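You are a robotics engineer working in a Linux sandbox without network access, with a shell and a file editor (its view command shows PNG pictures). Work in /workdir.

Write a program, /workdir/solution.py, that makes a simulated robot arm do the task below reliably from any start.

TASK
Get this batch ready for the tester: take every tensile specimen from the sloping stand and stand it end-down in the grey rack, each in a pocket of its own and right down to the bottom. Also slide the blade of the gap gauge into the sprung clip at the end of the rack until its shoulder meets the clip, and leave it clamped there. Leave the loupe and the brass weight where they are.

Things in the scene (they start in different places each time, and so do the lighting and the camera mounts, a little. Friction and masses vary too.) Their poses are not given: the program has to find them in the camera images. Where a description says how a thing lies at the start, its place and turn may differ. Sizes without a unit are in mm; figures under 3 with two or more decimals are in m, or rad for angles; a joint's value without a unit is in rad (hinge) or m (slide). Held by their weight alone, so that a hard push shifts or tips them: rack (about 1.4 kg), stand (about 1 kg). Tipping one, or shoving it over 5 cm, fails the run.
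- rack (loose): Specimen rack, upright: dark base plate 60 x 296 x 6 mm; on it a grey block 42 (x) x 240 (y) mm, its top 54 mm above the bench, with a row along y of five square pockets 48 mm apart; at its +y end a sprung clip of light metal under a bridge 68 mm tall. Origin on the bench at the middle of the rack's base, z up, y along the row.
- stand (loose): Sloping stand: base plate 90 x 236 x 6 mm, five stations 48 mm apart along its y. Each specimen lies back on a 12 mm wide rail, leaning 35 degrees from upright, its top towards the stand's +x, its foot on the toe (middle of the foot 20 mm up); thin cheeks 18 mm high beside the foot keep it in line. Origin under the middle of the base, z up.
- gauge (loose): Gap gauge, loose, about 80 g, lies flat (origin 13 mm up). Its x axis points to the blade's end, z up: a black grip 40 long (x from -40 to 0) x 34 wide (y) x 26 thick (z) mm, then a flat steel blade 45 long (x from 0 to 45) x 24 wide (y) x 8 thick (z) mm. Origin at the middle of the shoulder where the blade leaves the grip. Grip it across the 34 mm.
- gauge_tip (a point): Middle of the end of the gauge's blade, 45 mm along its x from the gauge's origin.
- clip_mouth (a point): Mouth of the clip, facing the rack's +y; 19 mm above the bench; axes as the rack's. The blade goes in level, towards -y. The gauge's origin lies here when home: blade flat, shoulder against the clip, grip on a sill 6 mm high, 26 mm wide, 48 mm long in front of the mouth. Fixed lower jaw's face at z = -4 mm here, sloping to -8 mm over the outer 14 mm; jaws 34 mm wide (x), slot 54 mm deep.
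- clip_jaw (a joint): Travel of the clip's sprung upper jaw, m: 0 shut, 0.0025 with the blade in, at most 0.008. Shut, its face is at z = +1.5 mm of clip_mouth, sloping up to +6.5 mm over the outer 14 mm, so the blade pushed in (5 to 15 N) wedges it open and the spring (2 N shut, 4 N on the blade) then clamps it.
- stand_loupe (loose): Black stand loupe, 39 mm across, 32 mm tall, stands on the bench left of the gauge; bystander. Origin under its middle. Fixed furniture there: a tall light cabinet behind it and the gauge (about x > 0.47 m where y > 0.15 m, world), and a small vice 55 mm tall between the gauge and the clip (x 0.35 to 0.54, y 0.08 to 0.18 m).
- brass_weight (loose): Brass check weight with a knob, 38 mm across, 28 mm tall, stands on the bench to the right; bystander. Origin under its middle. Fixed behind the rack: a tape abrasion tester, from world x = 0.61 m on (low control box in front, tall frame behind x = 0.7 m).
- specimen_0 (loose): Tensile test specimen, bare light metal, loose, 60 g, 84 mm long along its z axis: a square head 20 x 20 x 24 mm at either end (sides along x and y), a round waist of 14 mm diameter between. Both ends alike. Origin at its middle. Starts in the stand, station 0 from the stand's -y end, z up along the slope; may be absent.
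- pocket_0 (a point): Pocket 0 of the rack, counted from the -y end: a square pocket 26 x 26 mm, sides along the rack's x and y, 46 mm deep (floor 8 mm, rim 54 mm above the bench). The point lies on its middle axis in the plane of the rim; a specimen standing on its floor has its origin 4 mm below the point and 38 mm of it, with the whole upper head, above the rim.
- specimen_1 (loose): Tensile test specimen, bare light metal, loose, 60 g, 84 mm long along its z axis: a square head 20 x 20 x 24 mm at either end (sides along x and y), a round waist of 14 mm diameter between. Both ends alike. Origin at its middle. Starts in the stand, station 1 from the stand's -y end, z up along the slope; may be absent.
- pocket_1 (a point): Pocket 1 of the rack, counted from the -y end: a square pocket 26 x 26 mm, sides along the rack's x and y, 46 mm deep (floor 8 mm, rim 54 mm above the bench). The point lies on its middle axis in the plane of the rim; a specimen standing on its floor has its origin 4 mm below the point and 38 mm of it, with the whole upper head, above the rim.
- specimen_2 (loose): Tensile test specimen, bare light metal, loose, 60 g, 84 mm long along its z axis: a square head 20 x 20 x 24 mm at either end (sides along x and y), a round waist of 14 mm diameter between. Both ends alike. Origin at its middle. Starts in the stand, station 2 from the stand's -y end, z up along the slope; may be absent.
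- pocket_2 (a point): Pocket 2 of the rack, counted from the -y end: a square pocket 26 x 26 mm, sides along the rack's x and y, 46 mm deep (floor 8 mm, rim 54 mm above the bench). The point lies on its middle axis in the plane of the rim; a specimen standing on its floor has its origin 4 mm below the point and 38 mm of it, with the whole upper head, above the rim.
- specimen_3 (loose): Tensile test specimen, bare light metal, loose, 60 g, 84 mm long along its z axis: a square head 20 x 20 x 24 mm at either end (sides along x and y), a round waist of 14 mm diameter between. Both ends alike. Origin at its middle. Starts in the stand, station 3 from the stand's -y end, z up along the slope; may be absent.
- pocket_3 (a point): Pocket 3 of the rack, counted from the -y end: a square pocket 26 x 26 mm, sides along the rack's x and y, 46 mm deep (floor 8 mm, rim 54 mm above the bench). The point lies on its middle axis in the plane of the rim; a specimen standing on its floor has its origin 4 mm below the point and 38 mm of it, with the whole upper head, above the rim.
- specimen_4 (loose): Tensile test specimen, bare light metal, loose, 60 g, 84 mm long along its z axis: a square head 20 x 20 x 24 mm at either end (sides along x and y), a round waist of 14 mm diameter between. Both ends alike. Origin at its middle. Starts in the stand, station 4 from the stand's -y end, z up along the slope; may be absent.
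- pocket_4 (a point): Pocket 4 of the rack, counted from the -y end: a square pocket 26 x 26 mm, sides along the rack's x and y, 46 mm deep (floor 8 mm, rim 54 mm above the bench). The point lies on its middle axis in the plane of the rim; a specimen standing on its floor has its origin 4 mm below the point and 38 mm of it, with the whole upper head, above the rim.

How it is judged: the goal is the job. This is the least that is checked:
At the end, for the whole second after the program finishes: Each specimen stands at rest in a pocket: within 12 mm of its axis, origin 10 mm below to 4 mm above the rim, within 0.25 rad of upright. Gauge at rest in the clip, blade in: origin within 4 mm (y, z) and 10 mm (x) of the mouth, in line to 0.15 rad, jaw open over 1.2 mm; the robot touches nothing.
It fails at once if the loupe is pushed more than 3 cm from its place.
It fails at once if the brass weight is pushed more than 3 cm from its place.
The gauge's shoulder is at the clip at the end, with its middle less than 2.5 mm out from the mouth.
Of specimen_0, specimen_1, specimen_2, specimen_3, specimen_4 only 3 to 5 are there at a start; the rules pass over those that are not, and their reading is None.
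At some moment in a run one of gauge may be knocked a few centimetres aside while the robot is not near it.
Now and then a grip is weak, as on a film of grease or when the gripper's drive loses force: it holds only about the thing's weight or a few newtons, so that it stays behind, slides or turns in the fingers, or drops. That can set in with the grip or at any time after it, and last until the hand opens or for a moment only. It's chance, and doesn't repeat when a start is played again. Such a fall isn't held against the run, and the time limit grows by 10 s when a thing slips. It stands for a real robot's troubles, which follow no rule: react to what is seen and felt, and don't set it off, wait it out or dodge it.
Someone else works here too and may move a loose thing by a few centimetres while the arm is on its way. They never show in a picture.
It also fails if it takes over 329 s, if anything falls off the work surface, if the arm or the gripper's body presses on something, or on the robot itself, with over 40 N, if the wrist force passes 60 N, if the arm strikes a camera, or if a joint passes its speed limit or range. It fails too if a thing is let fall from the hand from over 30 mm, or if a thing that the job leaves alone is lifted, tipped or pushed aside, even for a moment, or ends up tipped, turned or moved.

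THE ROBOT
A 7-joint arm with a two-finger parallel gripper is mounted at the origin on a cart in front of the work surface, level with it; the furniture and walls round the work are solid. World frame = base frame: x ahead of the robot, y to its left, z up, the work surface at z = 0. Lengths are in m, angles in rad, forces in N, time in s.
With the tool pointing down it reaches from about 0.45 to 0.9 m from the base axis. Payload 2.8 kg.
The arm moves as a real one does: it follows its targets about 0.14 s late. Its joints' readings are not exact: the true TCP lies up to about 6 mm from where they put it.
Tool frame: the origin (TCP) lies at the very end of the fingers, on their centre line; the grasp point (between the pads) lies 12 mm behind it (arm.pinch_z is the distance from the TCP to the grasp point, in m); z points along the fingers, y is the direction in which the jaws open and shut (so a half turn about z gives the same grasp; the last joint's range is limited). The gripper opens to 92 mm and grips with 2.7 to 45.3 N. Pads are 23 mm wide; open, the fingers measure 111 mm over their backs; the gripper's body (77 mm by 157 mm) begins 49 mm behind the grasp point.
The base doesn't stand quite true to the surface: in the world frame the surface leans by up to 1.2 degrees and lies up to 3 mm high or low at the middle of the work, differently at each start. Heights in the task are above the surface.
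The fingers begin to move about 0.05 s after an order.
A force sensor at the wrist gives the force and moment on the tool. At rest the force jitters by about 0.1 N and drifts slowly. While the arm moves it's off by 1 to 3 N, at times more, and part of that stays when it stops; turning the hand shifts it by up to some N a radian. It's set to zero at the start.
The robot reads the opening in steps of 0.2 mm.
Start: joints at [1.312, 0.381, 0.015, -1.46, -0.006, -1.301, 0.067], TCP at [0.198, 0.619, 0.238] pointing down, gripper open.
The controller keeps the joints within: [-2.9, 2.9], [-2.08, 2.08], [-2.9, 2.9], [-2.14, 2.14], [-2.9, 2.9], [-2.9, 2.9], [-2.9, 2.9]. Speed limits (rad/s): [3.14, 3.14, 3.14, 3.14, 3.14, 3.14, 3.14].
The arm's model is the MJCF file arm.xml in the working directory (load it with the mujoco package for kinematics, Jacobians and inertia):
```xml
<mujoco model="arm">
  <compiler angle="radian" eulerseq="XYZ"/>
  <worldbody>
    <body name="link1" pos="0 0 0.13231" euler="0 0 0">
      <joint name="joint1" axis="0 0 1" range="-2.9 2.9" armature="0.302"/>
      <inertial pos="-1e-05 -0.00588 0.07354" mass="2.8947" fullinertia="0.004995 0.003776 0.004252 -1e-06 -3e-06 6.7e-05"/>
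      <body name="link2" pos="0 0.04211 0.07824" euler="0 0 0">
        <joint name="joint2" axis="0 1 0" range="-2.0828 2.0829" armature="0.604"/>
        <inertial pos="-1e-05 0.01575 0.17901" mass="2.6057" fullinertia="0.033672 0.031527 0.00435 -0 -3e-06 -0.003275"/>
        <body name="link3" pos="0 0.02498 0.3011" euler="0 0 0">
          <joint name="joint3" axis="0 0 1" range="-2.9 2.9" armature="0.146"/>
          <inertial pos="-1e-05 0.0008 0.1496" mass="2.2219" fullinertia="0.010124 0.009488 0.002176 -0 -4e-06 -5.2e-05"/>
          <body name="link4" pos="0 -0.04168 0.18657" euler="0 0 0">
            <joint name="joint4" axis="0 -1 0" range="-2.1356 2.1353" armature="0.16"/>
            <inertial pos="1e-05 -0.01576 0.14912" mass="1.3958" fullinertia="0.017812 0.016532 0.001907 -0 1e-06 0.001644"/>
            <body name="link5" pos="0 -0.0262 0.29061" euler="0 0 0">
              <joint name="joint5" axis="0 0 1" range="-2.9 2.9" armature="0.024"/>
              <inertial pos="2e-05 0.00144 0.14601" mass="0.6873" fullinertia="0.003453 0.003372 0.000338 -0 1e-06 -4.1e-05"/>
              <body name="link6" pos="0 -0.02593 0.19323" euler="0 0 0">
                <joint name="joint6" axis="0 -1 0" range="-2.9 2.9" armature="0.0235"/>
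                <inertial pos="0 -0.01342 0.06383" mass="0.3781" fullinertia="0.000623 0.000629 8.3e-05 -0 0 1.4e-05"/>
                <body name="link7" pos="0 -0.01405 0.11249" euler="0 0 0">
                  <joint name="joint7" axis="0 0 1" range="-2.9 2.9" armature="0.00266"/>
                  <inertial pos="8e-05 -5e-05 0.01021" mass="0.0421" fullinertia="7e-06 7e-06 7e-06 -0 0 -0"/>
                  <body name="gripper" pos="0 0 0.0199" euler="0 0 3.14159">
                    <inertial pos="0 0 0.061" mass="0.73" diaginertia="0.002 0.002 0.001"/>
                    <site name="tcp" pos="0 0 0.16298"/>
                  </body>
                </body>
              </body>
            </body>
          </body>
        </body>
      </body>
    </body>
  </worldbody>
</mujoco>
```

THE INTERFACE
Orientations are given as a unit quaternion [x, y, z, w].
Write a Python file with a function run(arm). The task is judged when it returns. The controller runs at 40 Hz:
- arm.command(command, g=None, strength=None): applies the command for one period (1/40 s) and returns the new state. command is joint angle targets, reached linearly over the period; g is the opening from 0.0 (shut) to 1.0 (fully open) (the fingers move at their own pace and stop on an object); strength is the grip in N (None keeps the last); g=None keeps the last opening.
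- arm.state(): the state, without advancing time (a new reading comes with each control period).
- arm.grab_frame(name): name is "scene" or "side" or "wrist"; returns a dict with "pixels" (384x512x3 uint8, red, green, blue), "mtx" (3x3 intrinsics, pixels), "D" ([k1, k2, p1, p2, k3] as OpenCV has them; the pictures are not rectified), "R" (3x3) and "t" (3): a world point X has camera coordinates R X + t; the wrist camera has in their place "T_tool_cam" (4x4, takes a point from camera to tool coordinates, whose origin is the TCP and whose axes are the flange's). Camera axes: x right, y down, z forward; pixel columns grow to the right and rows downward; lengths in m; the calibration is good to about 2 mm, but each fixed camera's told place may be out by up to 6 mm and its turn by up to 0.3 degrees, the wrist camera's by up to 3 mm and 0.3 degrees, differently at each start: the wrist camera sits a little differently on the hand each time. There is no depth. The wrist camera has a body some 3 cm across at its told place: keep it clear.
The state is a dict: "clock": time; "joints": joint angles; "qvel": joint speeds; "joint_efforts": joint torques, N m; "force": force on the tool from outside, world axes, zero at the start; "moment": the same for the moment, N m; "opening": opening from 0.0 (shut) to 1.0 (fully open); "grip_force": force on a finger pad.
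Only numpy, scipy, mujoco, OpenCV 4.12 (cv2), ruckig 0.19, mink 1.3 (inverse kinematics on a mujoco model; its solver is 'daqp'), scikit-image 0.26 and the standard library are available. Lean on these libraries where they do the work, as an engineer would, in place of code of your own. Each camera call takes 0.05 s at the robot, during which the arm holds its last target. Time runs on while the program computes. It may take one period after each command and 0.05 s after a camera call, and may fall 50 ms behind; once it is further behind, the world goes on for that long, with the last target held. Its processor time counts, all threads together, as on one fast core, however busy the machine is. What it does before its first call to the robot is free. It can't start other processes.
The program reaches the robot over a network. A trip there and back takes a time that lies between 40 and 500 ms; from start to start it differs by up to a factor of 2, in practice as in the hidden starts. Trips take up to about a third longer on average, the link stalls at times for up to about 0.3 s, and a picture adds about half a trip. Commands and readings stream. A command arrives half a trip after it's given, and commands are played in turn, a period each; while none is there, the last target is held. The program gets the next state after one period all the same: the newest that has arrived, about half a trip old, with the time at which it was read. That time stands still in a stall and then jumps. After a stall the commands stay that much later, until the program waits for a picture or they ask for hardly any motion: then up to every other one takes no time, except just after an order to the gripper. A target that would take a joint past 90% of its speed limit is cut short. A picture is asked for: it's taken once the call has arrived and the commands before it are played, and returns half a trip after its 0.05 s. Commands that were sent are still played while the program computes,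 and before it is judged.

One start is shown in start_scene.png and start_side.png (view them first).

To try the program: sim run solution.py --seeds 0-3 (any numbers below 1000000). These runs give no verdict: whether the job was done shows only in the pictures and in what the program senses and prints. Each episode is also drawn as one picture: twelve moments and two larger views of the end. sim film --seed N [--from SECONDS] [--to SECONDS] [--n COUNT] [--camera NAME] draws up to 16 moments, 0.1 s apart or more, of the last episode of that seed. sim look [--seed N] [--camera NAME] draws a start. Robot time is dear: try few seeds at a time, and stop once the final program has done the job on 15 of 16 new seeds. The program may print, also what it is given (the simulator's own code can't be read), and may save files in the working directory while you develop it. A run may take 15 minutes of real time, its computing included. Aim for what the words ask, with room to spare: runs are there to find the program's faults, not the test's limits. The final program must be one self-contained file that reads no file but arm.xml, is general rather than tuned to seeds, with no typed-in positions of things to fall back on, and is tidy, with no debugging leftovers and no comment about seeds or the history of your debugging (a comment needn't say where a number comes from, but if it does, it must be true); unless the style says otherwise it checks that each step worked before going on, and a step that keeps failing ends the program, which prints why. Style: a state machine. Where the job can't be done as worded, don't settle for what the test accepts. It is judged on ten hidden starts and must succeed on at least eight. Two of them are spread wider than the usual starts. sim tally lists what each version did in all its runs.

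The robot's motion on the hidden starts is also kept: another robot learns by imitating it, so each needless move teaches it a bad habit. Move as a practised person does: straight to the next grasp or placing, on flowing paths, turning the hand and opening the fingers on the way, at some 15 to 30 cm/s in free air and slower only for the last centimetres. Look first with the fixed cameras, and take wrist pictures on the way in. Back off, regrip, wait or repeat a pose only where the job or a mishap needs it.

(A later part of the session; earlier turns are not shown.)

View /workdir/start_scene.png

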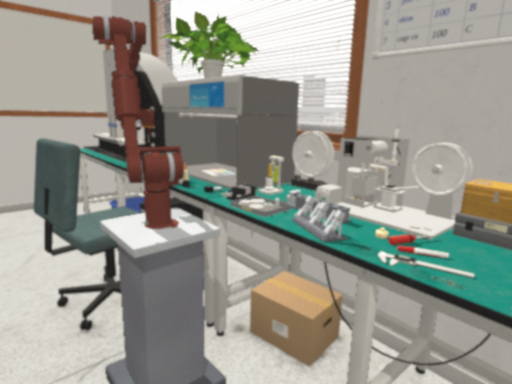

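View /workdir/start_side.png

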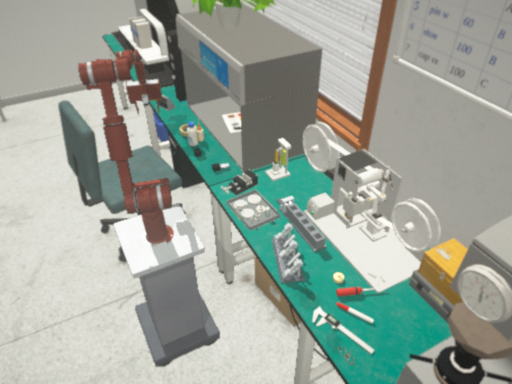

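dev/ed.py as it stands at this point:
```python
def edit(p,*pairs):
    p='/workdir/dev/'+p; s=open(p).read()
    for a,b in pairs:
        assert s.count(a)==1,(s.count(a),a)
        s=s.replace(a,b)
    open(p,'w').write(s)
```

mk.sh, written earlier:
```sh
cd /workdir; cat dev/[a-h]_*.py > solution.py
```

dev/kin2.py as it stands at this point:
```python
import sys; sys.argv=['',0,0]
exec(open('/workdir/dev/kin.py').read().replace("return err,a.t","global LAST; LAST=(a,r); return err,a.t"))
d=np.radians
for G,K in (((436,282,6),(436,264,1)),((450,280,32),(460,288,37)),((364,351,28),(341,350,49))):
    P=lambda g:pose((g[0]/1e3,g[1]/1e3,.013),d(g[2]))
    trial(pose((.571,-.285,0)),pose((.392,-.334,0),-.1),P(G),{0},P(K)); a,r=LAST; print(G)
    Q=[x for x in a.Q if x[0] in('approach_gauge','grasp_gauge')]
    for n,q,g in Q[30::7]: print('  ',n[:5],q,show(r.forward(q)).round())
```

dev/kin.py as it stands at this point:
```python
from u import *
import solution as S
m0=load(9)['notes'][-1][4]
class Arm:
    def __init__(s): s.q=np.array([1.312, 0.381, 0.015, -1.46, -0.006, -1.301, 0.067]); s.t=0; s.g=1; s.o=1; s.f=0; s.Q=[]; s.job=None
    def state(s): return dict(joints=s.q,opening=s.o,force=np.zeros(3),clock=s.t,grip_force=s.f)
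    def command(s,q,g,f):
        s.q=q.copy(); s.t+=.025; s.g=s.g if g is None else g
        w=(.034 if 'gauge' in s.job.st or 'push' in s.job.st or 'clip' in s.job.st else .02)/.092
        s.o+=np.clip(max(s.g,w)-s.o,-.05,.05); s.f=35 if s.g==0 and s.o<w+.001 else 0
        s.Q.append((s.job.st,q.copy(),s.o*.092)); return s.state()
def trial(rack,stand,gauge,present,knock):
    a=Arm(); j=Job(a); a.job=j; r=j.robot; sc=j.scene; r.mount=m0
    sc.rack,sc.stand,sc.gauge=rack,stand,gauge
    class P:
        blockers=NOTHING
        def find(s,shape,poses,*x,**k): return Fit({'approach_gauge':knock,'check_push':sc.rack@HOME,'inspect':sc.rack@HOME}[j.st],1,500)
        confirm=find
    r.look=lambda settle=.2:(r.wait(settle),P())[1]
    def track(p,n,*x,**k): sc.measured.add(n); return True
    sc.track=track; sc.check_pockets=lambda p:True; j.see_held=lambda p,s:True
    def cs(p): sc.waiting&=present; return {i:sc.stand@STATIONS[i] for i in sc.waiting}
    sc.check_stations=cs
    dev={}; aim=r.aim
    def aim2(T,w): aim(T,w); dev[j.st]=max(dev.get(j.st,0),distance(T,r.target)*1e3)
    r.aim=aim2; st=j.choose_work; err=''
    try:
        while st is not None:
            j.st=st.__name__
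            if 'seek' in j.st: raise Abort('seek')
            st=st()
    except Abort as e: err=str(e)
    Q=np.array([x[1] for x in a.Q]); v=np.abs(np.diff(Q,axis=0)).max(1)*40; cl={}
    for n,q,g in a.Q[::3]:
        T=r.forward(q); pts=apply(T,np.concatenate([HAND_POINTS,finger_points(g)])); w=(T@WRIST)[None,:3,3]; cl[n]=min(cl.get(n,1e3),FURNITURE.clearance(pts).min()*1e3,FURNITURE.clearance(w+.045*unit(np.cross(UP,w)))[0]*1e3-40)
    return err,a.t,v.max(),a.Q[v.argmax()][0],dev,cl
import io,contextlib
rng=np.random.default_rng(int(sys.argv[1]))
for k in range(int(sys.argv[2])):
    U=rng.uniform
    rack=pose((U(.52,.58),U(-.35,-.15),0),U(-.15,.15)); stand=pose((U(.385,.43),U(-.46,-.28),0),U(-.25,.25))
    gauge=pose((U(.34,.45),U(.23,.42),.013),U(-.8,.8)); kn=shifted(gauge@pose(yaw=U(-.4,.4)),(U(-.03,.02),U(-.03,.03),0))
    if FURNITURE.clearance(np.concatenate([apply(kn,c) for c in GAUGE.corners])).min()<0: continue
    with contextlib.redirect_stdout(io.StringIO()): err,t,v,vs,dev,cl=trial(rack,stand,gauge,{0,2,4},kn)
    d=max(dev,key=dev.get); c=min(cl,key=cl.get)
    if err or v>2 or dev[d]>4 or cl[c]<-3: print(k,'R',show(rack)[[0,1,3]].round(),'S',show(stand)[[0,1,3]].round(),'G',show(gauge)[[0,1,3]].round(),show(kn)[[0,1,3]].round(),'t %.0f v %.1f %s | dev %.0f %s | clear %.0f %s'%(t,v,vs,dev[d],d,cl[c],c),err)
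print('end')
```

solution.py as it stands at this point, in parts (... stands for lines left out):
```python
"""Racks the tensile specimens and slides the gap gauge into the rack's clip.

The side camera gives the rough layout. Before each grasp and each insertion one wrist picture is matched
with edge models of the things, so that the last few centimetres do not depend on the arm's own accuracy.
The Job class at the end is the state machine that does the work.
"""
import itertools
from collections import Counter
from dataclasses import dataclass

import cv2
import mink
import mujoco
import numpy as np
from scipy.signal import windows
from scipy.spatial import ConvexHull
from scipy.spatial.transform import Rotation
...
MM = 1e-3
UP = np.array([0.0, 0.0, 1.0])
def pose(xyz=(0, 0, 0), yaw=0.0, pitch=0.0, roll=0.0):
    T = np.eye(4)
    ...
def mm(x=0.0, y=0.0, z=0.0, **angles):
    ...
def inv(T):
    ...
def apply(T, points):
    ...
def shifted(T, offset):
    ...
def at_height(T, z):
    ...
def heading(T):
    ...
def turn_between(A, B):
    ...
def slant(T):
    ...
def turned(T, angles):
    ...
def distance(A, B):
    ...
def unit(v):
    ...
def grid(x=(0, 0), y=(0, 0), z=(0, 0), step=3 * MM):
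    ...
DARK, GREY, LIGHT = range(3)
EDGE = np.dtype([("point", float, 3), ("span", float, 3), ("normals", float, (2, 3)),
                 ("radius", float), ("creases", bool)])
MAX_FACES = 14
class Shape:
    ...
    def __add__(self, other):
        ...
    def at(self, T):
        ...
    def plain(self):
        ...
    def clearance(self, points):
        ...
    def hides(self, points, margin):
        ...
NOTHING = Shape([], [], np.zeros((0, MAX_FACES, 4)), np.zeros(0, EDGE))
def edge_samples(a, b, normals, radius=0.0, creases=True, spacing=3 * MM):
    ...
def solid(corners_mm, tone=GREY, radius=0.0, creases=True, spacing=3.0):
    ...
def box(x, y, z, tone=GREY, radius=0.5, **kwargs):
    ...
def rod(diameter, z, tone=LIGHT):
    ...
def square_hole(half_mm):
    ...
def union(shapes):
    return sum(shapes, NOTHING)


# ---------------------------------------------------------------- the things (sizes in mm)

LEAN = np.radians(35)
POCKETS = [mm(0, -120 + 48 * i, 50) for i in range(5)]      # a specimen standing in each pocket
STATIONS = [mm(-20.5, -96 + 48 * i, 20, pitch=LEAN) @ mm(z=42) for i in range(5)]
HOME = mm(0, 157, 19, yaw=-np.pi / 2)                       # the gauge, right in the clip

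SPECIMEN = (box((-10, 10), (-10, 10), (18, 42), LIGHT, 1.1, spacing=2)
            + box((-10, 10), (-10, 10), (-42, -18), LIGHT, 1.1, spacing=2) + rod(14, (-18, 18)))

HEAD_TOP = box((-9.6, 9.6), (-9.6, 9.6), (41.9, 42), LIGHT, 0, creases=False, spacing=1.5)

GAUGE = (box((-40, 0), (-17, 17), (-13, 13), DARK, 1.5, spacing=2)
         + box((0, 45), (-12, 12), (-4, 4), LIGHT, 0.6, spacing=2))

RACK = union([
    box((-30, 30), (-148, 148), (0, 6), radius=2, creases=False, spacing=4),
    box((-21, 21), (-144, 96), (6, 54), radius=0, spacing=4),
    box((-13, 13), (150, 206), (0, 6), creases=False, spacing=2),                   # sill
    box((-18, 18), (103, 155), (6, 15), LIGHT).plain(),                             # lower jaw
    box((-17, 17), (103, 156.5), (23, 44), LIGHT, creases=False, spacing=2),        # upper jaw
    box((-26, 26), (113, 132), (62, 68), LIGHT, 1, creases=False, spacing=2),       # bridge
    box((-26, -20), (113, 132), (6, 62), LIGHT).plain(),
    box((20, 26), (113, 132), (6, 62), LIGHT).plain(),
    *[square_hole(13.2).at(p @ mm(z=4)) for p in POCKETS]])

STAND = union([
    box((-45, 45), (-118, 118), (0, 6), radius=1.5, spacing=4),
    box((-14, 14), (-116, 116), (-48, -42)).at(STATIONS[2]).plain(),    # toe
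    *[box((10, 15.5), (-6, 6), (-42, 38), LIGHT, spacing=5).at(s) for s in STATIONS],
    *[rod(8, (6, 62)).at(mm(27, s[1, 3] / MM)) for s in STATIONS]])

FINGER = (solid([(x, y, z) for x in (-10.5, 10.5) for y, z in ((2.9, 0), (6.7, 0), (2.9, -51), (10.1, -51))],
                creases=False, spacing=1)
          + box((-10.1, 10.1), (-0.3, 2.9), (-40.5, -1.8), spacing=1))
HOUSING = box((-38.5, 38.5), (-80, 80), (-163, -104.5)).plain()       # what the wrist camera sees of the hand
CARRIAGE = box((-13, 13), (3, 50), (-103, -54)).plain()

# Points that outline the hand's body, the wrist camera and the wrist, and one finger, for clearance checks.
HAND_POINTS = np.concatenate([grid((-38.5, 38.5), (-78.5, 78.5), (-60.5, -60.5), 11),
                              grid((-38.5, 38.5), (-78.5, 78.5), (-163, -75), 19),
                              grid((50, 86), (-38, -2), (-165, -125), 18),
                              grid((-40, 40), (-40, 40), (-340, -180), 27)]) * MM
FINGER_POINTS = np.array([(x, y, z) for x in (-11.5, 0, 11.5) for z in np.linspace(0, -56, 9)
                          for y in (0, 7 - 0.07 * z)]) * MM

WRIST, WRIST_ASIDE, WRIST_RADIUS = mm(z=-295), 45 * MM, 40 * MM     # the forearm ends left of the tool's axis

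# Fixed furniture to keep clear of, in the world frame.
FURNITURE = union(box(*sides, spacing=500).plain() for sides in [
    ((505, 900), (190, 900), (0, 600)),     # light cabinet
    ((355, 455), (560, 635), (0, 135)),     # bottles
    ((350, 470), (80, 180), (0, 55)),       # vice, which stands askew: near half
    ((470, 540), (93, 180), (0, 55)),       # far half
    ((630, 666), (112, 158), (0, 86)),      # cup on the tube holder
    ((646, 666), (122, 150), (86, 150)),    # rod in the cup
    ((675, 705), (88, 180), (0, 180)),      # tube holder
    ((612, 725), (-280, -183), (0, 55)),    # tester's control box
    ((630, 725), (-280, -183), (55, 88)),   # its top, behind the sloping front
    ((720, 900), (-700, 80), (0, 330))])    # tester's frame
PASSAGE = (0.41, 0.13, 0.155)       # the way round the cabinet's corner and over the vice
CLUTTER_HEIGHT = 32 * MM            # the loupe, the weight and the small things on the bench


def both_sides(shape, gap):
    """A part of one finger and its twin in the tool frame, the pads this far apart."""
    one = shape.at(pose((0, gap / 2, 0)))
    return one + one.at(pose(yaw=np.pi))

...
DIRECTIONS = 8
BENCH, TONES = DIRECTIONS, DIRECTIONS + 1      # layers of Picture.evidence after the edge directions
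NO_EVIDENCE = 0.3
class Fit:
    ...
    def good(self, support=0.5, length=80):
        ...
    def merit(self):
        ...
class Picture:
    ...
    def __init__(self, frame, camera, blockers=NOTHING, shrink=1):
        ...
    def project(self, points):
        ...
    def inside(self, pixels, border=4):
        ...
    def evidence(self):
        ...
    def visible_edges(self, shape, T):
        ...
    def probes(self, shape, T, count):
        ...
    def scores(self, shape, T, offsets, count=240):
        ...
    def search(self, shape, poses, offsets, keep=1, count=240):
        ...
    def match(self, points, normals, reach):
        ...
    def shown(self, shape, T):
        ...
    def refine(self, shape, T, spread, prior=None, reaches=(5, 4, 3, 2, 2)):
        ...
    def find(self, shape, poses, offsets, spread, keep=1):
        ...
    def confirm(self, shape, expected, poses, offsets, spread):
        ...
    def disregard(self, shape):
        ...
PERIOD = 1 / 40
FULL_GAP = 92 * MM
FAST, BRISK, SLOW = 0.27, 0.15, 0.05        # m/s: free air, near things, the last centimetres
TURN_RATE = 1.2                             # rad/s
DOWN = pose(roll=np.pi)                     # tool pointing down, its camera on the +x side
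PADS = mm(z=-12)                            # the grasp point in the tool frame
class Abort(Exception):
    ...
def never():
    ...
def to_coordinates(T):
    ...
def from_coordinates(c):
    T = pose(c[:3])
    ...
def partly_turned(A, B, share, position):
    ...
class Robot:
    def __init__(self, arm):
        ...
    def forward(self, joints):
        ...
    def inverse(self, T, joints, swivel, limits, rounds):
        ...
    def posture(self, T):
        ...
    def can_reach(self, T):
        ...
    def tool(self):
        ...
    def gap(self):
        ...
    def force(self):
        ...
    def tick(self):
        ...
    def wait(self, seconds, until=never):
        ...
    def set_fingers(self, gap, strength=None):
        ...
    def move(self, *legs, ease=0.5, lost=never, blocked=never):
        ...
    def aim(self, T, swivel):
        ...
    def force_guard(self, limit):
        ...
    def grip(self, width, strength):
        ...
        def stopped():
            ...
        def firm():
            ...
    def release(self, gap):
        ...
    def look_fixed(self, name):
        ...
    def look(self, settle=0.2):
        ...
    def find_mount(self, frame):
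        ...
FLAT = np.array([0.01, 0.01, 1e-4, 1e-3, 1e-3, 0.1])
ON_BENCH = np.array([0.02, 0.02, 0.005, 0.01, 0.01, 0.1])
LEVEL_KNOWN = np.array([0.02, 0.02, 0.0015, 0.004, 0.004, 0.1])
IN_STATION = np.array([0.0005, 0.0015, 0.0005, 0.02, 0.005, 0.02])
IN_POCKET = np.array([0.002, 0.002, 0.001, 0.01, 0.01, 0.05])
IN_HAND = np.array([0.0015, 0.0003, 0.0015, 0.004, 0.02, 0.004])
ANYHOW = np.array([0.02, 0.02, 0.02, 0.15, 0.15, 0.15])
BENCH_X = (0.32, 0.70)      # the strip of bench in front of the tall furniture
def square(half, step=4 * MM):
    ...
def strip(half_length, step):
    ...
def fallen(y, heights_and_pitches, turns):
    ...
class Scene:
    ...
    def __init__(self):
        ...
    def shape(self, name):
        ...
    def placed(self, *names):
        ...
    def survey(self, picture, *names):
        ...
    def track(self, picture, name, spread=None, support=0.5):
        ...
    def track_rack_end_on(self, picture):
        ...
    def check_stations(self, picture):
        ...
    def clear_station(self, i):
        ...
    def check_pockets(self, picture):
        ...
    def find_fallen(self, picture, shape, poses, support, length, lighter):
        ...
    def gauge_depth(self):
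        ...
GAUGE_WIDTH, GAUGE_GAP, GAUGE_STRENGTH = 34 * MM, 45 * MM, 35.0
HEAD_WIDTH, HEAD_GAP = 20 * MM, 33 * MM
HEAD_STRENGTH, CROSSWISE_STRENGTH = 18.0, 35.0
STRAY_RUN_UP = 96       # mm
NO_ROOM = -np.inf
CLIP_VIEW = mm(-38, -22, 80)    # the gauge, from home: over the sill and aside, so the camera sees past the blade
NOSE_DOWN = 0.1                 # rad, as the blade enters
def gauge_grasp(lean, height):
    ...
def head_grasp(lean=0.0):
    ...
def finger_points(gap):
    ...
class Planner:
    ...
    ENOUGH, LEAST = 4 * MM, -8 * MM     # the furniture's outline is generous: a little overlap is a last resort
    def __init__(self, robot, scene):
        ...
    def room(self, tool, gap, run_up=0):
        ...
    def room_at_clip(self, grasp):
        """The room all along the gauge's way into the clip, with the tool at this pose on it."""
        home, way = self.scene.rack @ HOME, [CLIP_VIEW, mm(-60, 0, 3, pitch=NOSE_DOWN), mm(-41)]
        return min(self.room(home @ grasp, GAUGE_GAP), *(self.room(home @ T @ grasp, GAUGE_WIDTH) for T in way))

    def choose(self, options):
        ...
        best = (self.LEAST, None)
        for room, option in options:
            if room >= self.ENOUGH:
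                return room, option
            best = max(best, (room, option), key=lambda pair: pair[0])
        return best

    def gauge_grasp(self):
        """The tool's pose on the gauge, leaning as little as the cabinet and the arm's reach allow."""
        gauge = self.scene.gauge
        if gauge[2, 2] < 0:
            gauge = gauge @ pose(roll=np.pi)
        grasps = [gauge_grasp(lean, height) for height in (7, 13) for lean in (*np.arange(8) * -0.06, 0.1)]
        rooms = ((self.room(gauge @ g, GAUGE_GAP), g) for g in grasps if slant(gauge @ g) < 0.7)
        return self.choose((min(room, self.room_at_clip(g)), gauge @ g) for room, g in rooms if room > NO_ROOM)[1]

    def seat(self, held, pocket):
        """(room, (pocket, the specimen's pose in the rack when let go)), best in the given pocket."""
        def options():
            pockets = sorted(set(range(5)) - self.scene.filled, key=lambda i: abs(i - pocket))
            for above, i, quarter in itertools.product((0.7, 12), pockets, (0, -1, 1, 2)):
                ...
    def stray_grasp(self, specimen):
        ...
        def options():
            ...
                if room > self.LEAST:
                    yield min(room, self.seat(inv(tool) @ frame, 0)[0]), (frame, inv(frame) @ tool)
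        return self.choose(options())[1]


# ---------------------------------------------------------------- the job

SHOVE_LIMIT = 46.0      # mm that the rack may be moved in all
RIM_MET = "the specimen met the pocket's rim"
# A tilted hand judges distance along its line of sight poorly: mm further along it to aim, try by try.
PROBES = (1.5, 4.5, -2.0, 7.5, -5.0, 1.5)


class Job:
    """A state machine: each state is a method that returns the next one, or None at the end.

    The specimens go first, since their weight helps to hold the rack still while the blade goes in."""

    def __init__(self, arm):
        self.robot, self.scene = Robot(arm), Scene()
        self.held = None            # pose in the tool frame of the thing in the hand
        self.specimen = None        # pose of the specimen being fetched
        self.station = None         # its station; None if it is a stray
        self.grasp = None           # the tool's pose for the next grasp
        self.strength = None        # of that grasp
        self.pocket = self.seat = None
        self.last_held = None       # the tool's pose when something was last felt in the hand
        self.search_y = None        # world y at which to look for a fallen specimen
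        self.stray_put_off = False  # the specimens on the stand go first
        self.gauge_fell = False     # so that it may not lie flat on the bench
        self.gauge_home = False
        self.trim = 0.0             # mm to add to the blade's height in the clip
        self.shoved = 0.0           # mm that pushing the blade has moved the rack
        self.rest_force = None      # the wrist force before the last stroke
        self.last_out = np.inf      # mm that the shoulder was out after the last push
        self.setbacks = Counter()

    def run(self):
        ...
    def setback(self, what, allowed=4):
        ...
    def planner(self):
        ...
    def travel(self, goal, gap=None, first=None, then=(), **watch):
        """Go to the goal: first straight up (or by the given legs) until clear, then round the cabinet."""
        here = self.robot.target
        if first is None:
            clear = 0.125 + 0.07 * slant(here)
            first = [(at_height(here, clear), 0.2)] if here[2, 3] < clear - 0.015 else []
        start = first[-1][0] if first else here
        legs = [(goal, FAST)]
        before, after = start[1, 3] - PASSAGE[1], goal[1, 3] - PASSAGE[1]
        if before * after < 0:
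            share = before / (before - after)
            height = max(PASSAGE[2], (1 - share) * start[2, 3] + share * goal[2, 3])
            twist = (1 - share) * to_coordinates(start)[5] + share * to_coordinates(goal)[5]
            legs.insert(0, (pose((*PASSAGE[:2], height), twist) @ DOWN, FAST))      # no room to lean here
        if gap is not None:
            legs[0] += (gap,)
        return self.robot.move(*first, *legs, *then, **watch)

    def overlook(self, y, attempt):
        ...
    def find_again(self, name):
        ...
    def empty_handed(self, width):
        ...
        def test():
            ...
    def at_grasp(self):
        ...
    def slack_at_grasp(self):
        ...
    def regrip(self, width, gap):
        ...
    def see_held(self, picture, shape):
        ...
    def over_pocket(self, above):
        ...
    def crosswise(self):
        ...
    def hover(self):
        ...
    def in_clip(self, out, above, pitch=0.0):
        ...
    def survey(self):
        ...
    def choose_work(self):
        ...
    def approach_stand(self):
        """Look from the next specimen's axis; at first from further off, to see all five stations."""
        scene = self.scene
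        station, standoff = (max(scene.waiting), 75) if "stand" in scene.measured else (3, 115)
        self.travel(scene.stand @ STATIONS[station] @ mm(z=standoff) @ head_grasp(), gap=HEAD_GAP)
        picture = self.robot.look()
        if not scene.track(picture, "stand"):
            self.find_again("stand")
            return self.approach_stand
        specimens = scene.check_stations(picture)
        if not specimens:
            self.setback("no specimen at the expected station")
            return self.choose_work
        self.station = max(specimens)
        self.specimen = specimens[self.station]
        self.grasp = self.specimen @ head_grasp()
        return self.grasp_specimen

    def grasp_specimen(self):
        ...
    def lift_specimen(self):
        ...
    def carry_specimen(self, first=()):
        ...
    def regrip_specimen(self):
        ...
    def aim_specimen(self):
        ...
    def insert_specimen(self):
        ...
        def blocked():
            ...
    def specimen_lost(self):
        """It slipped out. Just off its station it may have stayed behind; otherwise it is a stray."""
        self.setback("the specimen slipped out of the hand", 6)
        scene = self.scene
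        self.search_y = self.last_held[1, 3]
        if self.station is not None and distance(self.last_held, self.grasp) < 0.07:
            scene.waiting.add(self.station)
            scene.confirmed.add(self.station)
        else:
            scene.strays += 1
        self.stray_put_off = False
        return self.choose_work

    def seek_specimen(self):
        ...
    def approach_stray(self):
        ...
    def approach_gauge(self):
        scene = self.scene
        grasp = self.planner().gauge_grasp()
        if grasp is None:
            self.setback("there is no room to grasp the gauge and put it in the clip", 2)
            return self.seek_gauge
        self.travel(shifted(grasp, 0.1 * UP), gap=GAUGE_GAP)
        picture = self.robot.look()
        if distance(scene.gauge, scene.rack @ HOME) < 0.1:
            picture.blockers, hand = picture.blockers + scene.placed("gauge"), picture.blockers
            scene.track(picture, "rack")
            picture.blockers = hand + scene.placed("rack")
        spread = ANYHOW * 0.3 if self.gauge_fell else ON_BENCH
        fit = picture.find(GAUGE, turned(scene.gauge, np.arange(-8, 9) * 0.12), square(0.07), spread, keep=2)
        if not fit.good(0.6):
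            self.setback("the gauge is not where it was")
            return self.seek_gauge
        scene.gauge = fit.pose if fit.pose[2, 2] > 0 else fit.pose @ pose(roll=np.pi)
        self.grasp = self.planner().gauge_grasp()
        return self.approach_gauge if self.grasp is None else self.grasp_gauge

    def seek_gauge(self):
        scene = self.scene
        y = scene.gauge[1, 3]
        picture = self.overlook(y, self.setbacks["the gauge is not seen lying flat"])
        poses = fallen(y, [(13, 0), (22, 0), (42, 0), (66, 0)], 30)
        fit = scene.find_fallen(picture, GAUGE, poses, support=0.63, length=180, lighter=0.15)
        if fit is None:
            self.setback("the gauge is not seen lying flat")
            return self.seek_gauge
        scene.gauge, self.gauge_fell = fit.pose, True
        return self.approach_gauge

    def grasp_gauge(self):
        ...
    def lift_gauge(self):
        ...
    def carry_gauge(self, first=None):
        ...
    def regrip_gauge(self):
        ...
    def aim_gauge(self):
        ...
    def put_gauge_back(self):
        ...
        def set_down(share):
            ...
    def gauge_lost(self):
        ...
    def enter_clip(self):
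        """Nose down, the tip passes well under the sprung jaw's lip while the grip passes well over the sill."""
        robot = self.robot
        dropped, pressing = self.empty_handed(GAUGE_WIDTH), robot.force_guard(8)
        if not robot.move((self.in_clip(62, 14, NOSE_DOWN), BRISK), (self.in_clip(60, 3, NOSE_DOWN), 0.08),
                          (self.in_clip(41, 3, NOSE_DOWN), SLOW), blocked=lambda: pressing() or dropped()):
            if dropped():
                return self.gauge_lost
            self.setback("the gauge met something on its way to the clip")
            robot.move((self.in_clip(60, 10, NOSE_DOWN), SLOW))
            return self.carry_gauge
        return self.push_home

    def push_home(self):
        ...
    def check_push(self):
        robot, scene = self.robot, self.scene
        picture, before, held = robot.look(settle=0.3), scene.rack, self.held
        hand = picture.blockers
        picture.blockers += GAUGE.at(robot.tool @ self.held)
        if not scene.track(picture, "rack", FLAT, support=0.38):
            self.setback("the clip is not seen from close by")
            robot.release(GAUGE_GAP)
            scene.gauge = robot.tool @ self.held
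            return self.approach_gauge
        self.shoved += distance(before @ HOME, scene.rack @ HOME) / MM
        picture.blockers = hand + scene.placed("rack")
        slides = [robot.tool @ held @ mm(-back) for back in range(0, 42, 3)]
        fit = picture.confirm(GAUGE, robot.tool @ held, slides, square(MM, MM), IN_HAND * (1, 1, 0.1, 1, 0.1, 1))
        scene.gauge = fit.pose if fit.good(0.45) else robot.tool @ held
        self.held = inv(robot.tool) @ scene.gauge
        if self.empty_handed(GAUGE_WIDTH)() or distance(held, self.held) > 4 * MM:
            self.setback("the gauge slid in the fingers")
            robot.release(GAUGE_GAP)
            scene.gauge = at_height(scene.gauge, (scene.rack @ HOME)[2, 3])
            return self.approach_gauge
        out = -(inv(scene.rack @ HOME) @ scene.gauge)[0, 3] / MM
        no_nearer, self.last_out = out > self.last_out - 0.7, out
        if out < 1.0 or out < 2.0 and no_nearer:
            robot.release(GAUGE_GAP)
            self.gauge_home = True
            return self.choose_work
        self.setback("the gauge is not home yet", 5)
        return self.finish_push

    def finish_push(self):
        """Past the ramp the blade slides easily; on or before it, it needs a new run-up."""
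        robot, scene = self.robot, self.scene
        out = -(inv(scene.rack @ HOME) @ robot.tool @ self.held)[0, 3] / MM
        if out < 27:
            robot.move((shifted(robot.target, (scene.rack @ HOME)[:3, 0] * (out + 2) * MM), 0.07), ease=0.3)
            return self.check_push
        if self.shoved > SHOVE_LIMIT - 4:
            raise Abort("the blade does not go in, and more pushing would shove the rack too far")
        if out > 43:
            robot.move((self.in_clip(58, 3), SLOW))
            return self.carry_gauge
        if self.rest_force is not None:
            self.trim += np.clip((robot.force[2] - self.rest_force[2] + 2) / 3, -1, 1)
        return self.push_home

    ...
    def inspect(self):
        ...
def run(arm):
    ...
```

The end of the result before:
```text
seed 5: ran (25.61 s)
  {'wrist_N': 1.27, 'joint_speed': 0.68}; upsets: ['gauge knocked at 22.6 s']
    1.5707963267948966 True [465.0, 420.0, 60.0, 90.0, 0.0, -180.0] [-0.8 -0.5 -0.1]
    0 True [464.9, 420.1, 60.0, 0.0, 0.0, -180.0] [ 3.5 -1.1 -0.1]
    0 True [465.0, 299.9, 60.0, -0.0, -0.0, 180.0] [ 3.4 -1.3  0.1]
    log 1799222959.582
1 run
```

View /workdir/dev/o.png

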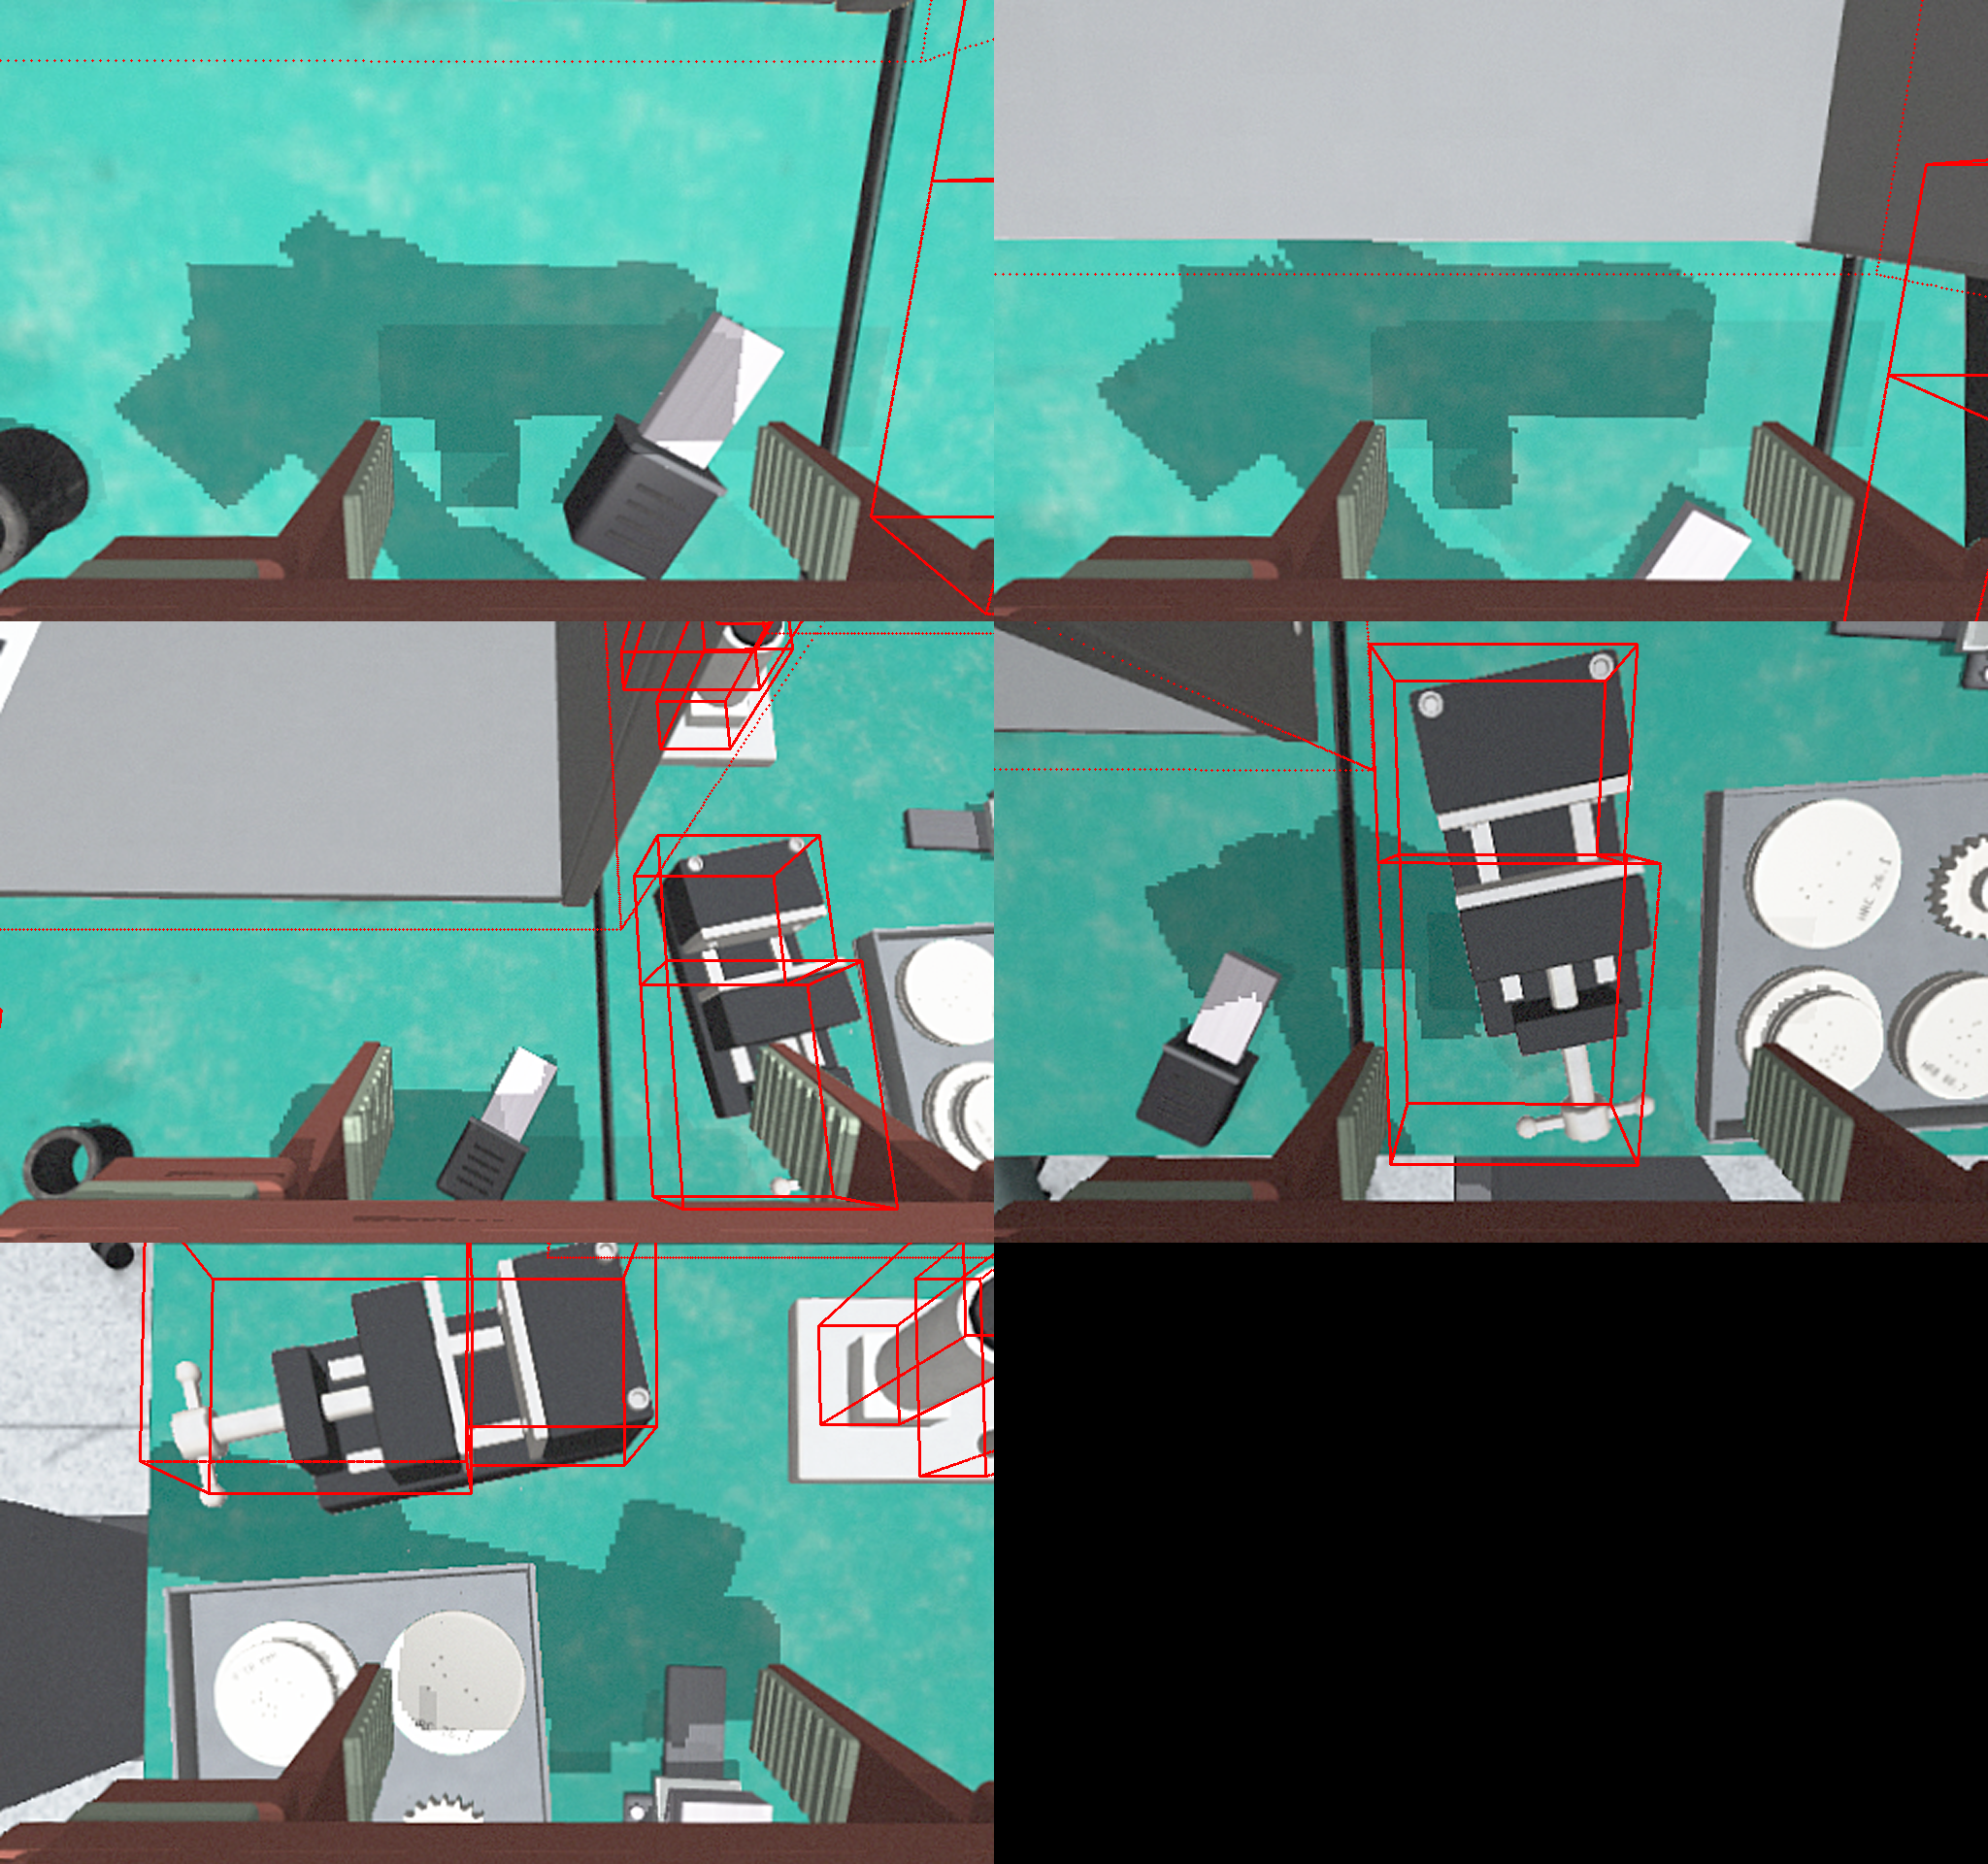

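```bash
cd /workdir && python - <<'E'
import sys; sys.path.insert(0,'dev')
from ed import edit
edit('b_models.py',
("""    ((505, 900), (190, 900), (0, 600)),     # light cabinet
""","""    ((505, 900), (190, 275), (0, 600)),     # light cabinet: side wall
    ((510, 900), (190, 900), (0, 20)),      # floor
    ((505, 900), (190, 900), (350, 600)),   # hood
"""),
("""    ((350, 470), (80, 180), (0, 55)),       # vice, which stands askew: near half
    ((470, 540), (93, 180), (0, 55)),       # far half
""","""    ((350, 490), (70, 170), (0, 58)),       # vice, which stands askew: near part
    ((490, 544), (88, 180), (0, 58)),       # far part
"""),
("PASSAGE = (0.41, 0.13, 0.155)       # the way round the cabinet's corner and over the vice\n",
"PASSAGE = (0.41, 0.13, 0.155)       # the way round the cabinet's corner and over the vice\nLANE_END = 0.33                     # y beyond which the hand is past the cabinet's side wall\n"))
edit('a_geom.py',("import itertools\n","import copy\nimport itertools\n"))
edit('e_job.py',
("""            legs.insert(0, (pose((*PASSAGE[:2], height), twist) @ DOWN, FAST))      # no room to lean here
""","""            passage = pose((*PASSAGE[:2], height), twist) @ DOWN       # there is no room to lean here
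            legs = [(T, FAST) for T in (*lane(start), passage, *lane(goal), goal)]
"""),
("""class Job:
""","""def lane(tool):
    \"\"\"The waypoint, if one is needed, that keeps the hand off the cabinet's side wall between here and the passage.\"\"\"
    x, y = tool[:2, 3]
    return [shifted(tool, (PASSAGE[0] - x, min(0, LANE_END - y), 0))] if y > PASSAGE[1] and x > PASSAGE[0] else []


class Job:
"""),
("""        home, way = self.scene.rack @ HOME, [CLIP_VIEW, mm(-60, 0, 3, pitch=NOSE_DOWN), mm(-41)]""",
"""        home, way = self.scene.rack @ HOME, [CLIP_VIEW, mm(-52, 0, 3, pitch=NOSE_DOWN), mm(-41)]"""),
("""    def gauge_grasp(self):
        \"\"\"The tool's pose on the gauge, leaning as little as the cabinet and the arm's reach allow.\"\"\"
        gauge = self.scene.gauge
        if gauge[2, 2] < 0:
            gauge = gauge @ pose(roll=np.pi)
        grasps = [gauge_grasp(lean, height) for height in (7, 13) for lean in (*np.arange(8) * -0.06, 0.1)]
        rooms = ((self.room(gauge @ g, GAUGE_GAP), g) for g in grasps if slant(gauge @ g) < 0.7)
        return self.choose((min(room, self.room_at_clip(g)), gauge @ g) for room, g in rooms if room > NO_ROOM)[1]
""","""    def gauge_pickups(self):
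        \"\"\"(room, the tool in the gauge's frame) for the ways to pick it up, the most upright first.\"\"\"
        for height, lean in itertools.product((7, 13), (*np.arange(8) * -0.06, 0.1)):
            grasp = gauge_grasp(lean, height)
            room = self.room(self.scene.gauge @ grasp, GAUGE_GAP)
            if room > NO_ROOM and slant(self.scene.gauge @ grasp) < 0.7:
                yield room, grasp

    def gauge_grasp(self):
        \"\"\"The tool's pose on the gauge, for a grasp that also has room at the clip.\"\"\"
        return self.choose((min(room, self.room_at_clip(grasp)), self.scene.gauge @ grasp)
                           for room, grasp in self.gauge_pickups())[1]

    def rack_shift(self, most):
        \"\"\"How many mm the rack has to slide away from the vice and the cabinet to let the gauge in, if that helps.\"\"\"
        _, grasp = self.choose(self.gauge_pickups())
        moved = copy.copy(self.scene)
        for shift in range(0, int(most) + 1, 6) if grasp is not None else ():
            moved.rack = self.scene.rack @ mm(y=-shift)
            if Planner(self.robot, moved).room_at_clip(grasp) >= (self.ENOUGH if shift else -2 * MM):
                return shift
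        return 0
"""),
("""        scene = self.scene
        grasp = self.planner().gauge_grasp()
        if grasp is None:
""","""        scene, planner = self.scene, self.planner()
        at_clip = distance(scene.gauge, scene.rack @ HOME) < 0.1
        if not at_clip and planner.rack_shift(SHIFT_LIMIT - self.shoved):
            return self.shift_rack
        grasp = planner.gauge_grasp()
        if grasp is None:
"""),
("        if distance(scene.gauge, scene.rack @ HOME) < 0.1:\n","        if at_clip:\n"),
("        scene.gauge = fit.pose if fit.pose[2, 2] > 0 else fit.pose @ pose(roll=np.pi)\n","        scene.gauge = fit.pose\n"),
("""    def seek_gauge(self):""","""    def shift_rack(self):
        \"\"\"The clip is too near the furniture: slide the rack along by its bridge, with the back of a finger.\"\"\"
        robot, scene, before = self.robot, self.scene, self.scene.rack
        self.setback("the rack has to move to make room for the gauge", 2)
        shift = self.planner().rack_shift(SHIFT_LIMIT - self.shoved)

        def at(y, z):
            return before @ mm(0, y, z) @ DOWN

        touch = 156     # the finger's back on the bridge's face
        self.travel(at(touch + 10, 125), gap=HEAD_GAP)
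        robot.move((at(touch + 10, 54), 0.12), (at(touch - shift - 1, 54), 0.04), blocked=robot.force_guard(12))
        robot.move((shifted(robot.target, (0, 0.005, 0.01)), SLOW), (at(touch - shift - 25, 150), BRISK))
        if not scene.track(robot.look(), "rack"):
            scene.rack = before @ mm(y=-shift)
        self.shoved += distance(before, scene.rack) / MM
        return self.approach_gauge

    def seek_gauge(self):"""),
("""SHOVE_LIMIT = 46.0      # mm that the rack may be moved in all
""","""SHOVE_LIMIT = 46.0      # mm that the rack may be moved in all
SHIFT_LIMIT = 30.0      # mm of that which may go on making room for the gauge
"""),
("# mm that pushing the blade has moved the rack","# mm that the arm has moved the rack"),
("""        if not robot.move((self.in_clip(62, 14, NOSE_DOWN), BRISK), (self.in_clip(60, 3, NOSE_DOWN), 0.08),
                          (self.in_clip(41, 3, NOSE_DOWN), SLOW), blocked""","""        if not robot.move((self.in_clip(53, 40, NOSE_DOWN), BRISK), (self.in_clip(52, 3, NOSE_DOWN), 0.08),
                          (self.in_clip(41, 3, NOSE_DOWN), 0.03), blocked"""),
("robot.move((self.in_clip(60, 10, NOSE_DOWN), SLOW))","robot.move((self.in_clip(53, max(3, above), NOSE_DOWN), SLOW), (self.in_clip(53, 60, NOSE_DOWN), 0.1))"),
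("""            self.setback("the gauge met something on its way to the clip")
""","""            self.setback("the gauge met something on its way to the clip")
            above = (inv(self.scene.rack @ HOME) @ robot.tool @ self.held)[2, 3] / MM
"""),
("robot.move((self.in_clip(58, 3), SLOW))","robot.move((self.in_clip(52, 3), SLOW))"),
)
E
sh dev/mk.sh; awk 'length>120' solution.py
python - <<'E'
s=open('/workdir/dev/kin.py').read()
s=s.replace("U(-.35,-.15)","U(-.35,-.125)").replace("U(.34,.45)","U(.36,.46)").replace("U(-.03,.02)","U(-.03,.03)").replace("U(.52,.58)","U(.53,.58)").replace("U(-.8,.8)","U(-.7,.7)").replace("U(.23,.42)","U(.25,.42)")
s=s.replace("    def track(p,n,*x,**k): sc.measured.add(n); return True","    def track(p,n,*x,**k): sc.measured.add(n); return j.st!='shift_rack'")
s=s.replace("if err or v>2 or","if err or SH or v>2.15 or").replace("return err,a.t","global SH; SH=round(j.shoved); return err,a.t").replace("c),err)","c),err,SH)").replace("cl[c]<-3","(cl[c]<-3 and c!='grasp_specimen')").replace("cl[n]=min(","cl[n]=99 if n=='grasp_specimen' else min(")
s=s.replace("if FURNITURE.clearance(np.concatenate([apply(kn,c) for c in GAUGE.corners])).min()<0","if FURNITURE.clearance(np.concatenate([apply(kn,c) for c in GAUGE.corners])).min()<-.008")
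open('/workdir/dev/kin.py','w').write(s)
E
(for i in 1 2 3 4; do python dev/kin.py $i 50 > /tmp/k$i 2>&1 & done; wait); cat /tmp/k[1-4]
```

```text
0 R [ 556. -136.   -6.] S [ 428. -404.   -2.] G [443. 320.   4.] [458. 322. -18.] t 40 v 1.4 inspect | dev 0 lift_gauge | clear 2 lift_gauge  12
14 R [ 540. -128.    4.] S [ 401. -345.   -3.] G [398. 336. -39.] [426. 323. -39.] t 23 v 1.1 lift_specimen | dev 0 approach_stand | clear 23 approach_stand seek 0
22 R [ 571. -336.   -7.] S [ 428. -324.   -5.] G [373. 316. -13.] [368. 291.   4.] t 36 v 2.2 approach_gauge | dev 6 approach_gauge | clear -2 push_home  0
45 R [ 577. -147.    4.] S [ 415. -330.    2.] G [439. 335. -22.] [463. 351. -41.] t 39 v 1.3 inspect | dev 0 lift_gauge | clear -26 grasp_gauge  12
end
2 R [ 546. -142.   -1.] S [ 416. -441.  -11.] G [380. 400.  14.] [389. 395.  30.] t 42 v 1.4 inspect | dev 0 lift_gauge | clear 6 enter_clip  18
8 R [ 556. -348.   -6.] S [ 394. -381.   -6.] G [421. 299.  33.] [395. 281.  54.] t 36 v 1.7 grasp_gauge | dev 0 grasp_gauge | clear -4 push_home  0
18 R [ 575. -135.   -6.] S [ 392. -382.    3.] G [459. 414.  39.] [465. 410.  27.] t 38 v 1.3 inspect | dev 0 lift_gauge | clear -28 grasp_gauge  0
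19 R [ 542. -335.   -6.] S [ 401. -444.  -10.] G [364. 356.  -1.] [366. 351. -12.] t 36 v 2.2 approach_gauge | dev 7 approach_gauge | clear 5 push_home  0
20 R [ 563. -140.   -3.] S [ 414. -421.   13.] G [422. 277. -19.] [403. 265. -35.] t 40 v 1.4 inspect | dev 0 lift_gauge | clear 2 approach_stand  18
32 R [ 531. -146.   -5.] S [ 393. -355.   -9.] G [415. 411.  29.] [440. 405.  18.] t 40 v 1.4 inspect | dev 0 lift_gauge | clear 1 lift_gauge  18
46 R [ 530. -139.   -6.] S [ 423. -368.  -13.] G [381. 294.  21.] [360. 321.  15.] t 80 v 1.3 lift_specimen | dev 0 lift_gauge | clear -13 grasp_gauge the gauge slid in the fingers, 5 times 24
end
5 R [ 539. -182.    4.] S [ 411. -294.   -8.] G [445. 279.  37.] [452. 307.  43.] t 35 v 1.6 inspect | dev 0 lift_gauge | clear -4 lift_gauge  0
26 R [ 551. -138.   -7.] S [ 427. -452.   13.] G [393. 374. -40.] [404. 381. -42.] t 41 v 1.4 inspect | dev 0 lift_gauge | clear 2 approach_stand  12
30 R [ 578. -134.   -1.] S [ 406. -411.    3.] G [381. 341.  32.] [400. 322.  33.] t 82 v 0.9 lift_gauge | dev 0 lift_gauge | clear -39 grasp_gauge the gauge slid in the fingers, 5 times 24
end
5 R [ 555. -135.    7.] S [ 403. -405.    9.] G [371. 317.  30.] [355. 291.  49.] t 81 v 1.1 lift_gauge | dev 0 lift_gauge | clear -6 grasp_gauge the gauge slid in the fingers, 5 times 24
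12 R [ 572. -128.    4.] S [ 423. -389.    7.] G [398. 408.  22.] [416. 382.  16.] t 23 v 0.8 lift_specimen | dev 0 approach_stand | clear 2 approach_stand seek 0
18 R [ 537. -169.   -4.] S [ 406. -317.   -4.] G [449. 337.  36.] [478. 350.  48.] t 35 v 1.3 inspect | dev 0 lift_gauge | clear -38 lift_gauge  0
20 R [ 542. -142.   -3.] S [ 387. -431.    9.] G [377. 293.  40.] [386. 295.  36.] t 41 v 1.4 inspect | dev 0 lift_gauge | clear 5 enter_clip  18
22 R [ 567. -141.   -2.] S [ 404. -435.   11.] G [450. 412.  19.] [454. 433.  36.] t 42 v 1.4 inspect | dev 0 lift_gauge | clear 1 lift_gauge  18
24 R [ 566. -142.    5.] S [ 424. -359.    7.] G [456. 325.  16.] [440. 299.  37.] t 40 v 1.5 inspect | dev 0 lift_gauge | clear 2 approach_stand  18
25 R [ 554. -150.    0.] S [ 394. -283.   -1.] G [404. 262.  -6.] [400. 279.  16.] t 38 v 1.4 inspect | dev 0 grasp_gauge | clear 8 enter_clip  12
30 R [ 565. -149.   -8.] S [ 430. -376.   11.] G [366. 298.   5.] [392. 287.   8.] t 40 v 1.4 inspect | dev 0 lift_gauge | clear 2 approach_stand  18
32 R [ 555. -336.    0.] S [ 391. -452.   12.] G [386. 262. -39.] [407. 277. -22.] t 36 v 2.2 approach_gauge | dev 0 approach_gauge | clear 2 inspect  0
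34 R [ 548. -142.    8.] S [ 388. -355.   -9.] G [425. 416. -29.] [416. 428. -34.] t 83 v 1.1 lift_specimen | dev 0 lift_specimen | clear -40 grasp_gauge the gauge slid in the fingers, 5 times 30
38 R [ 535. -149.    7.] S [ 401. -459.   -1.] G [428. 284. -25.] [451. 290. -32.] t 79 v 1.0 approach_gauge | dev 0 lift_gauge | clear -33 grasp_gauge the gauge slid in the fingers, 5 times 24
end
```

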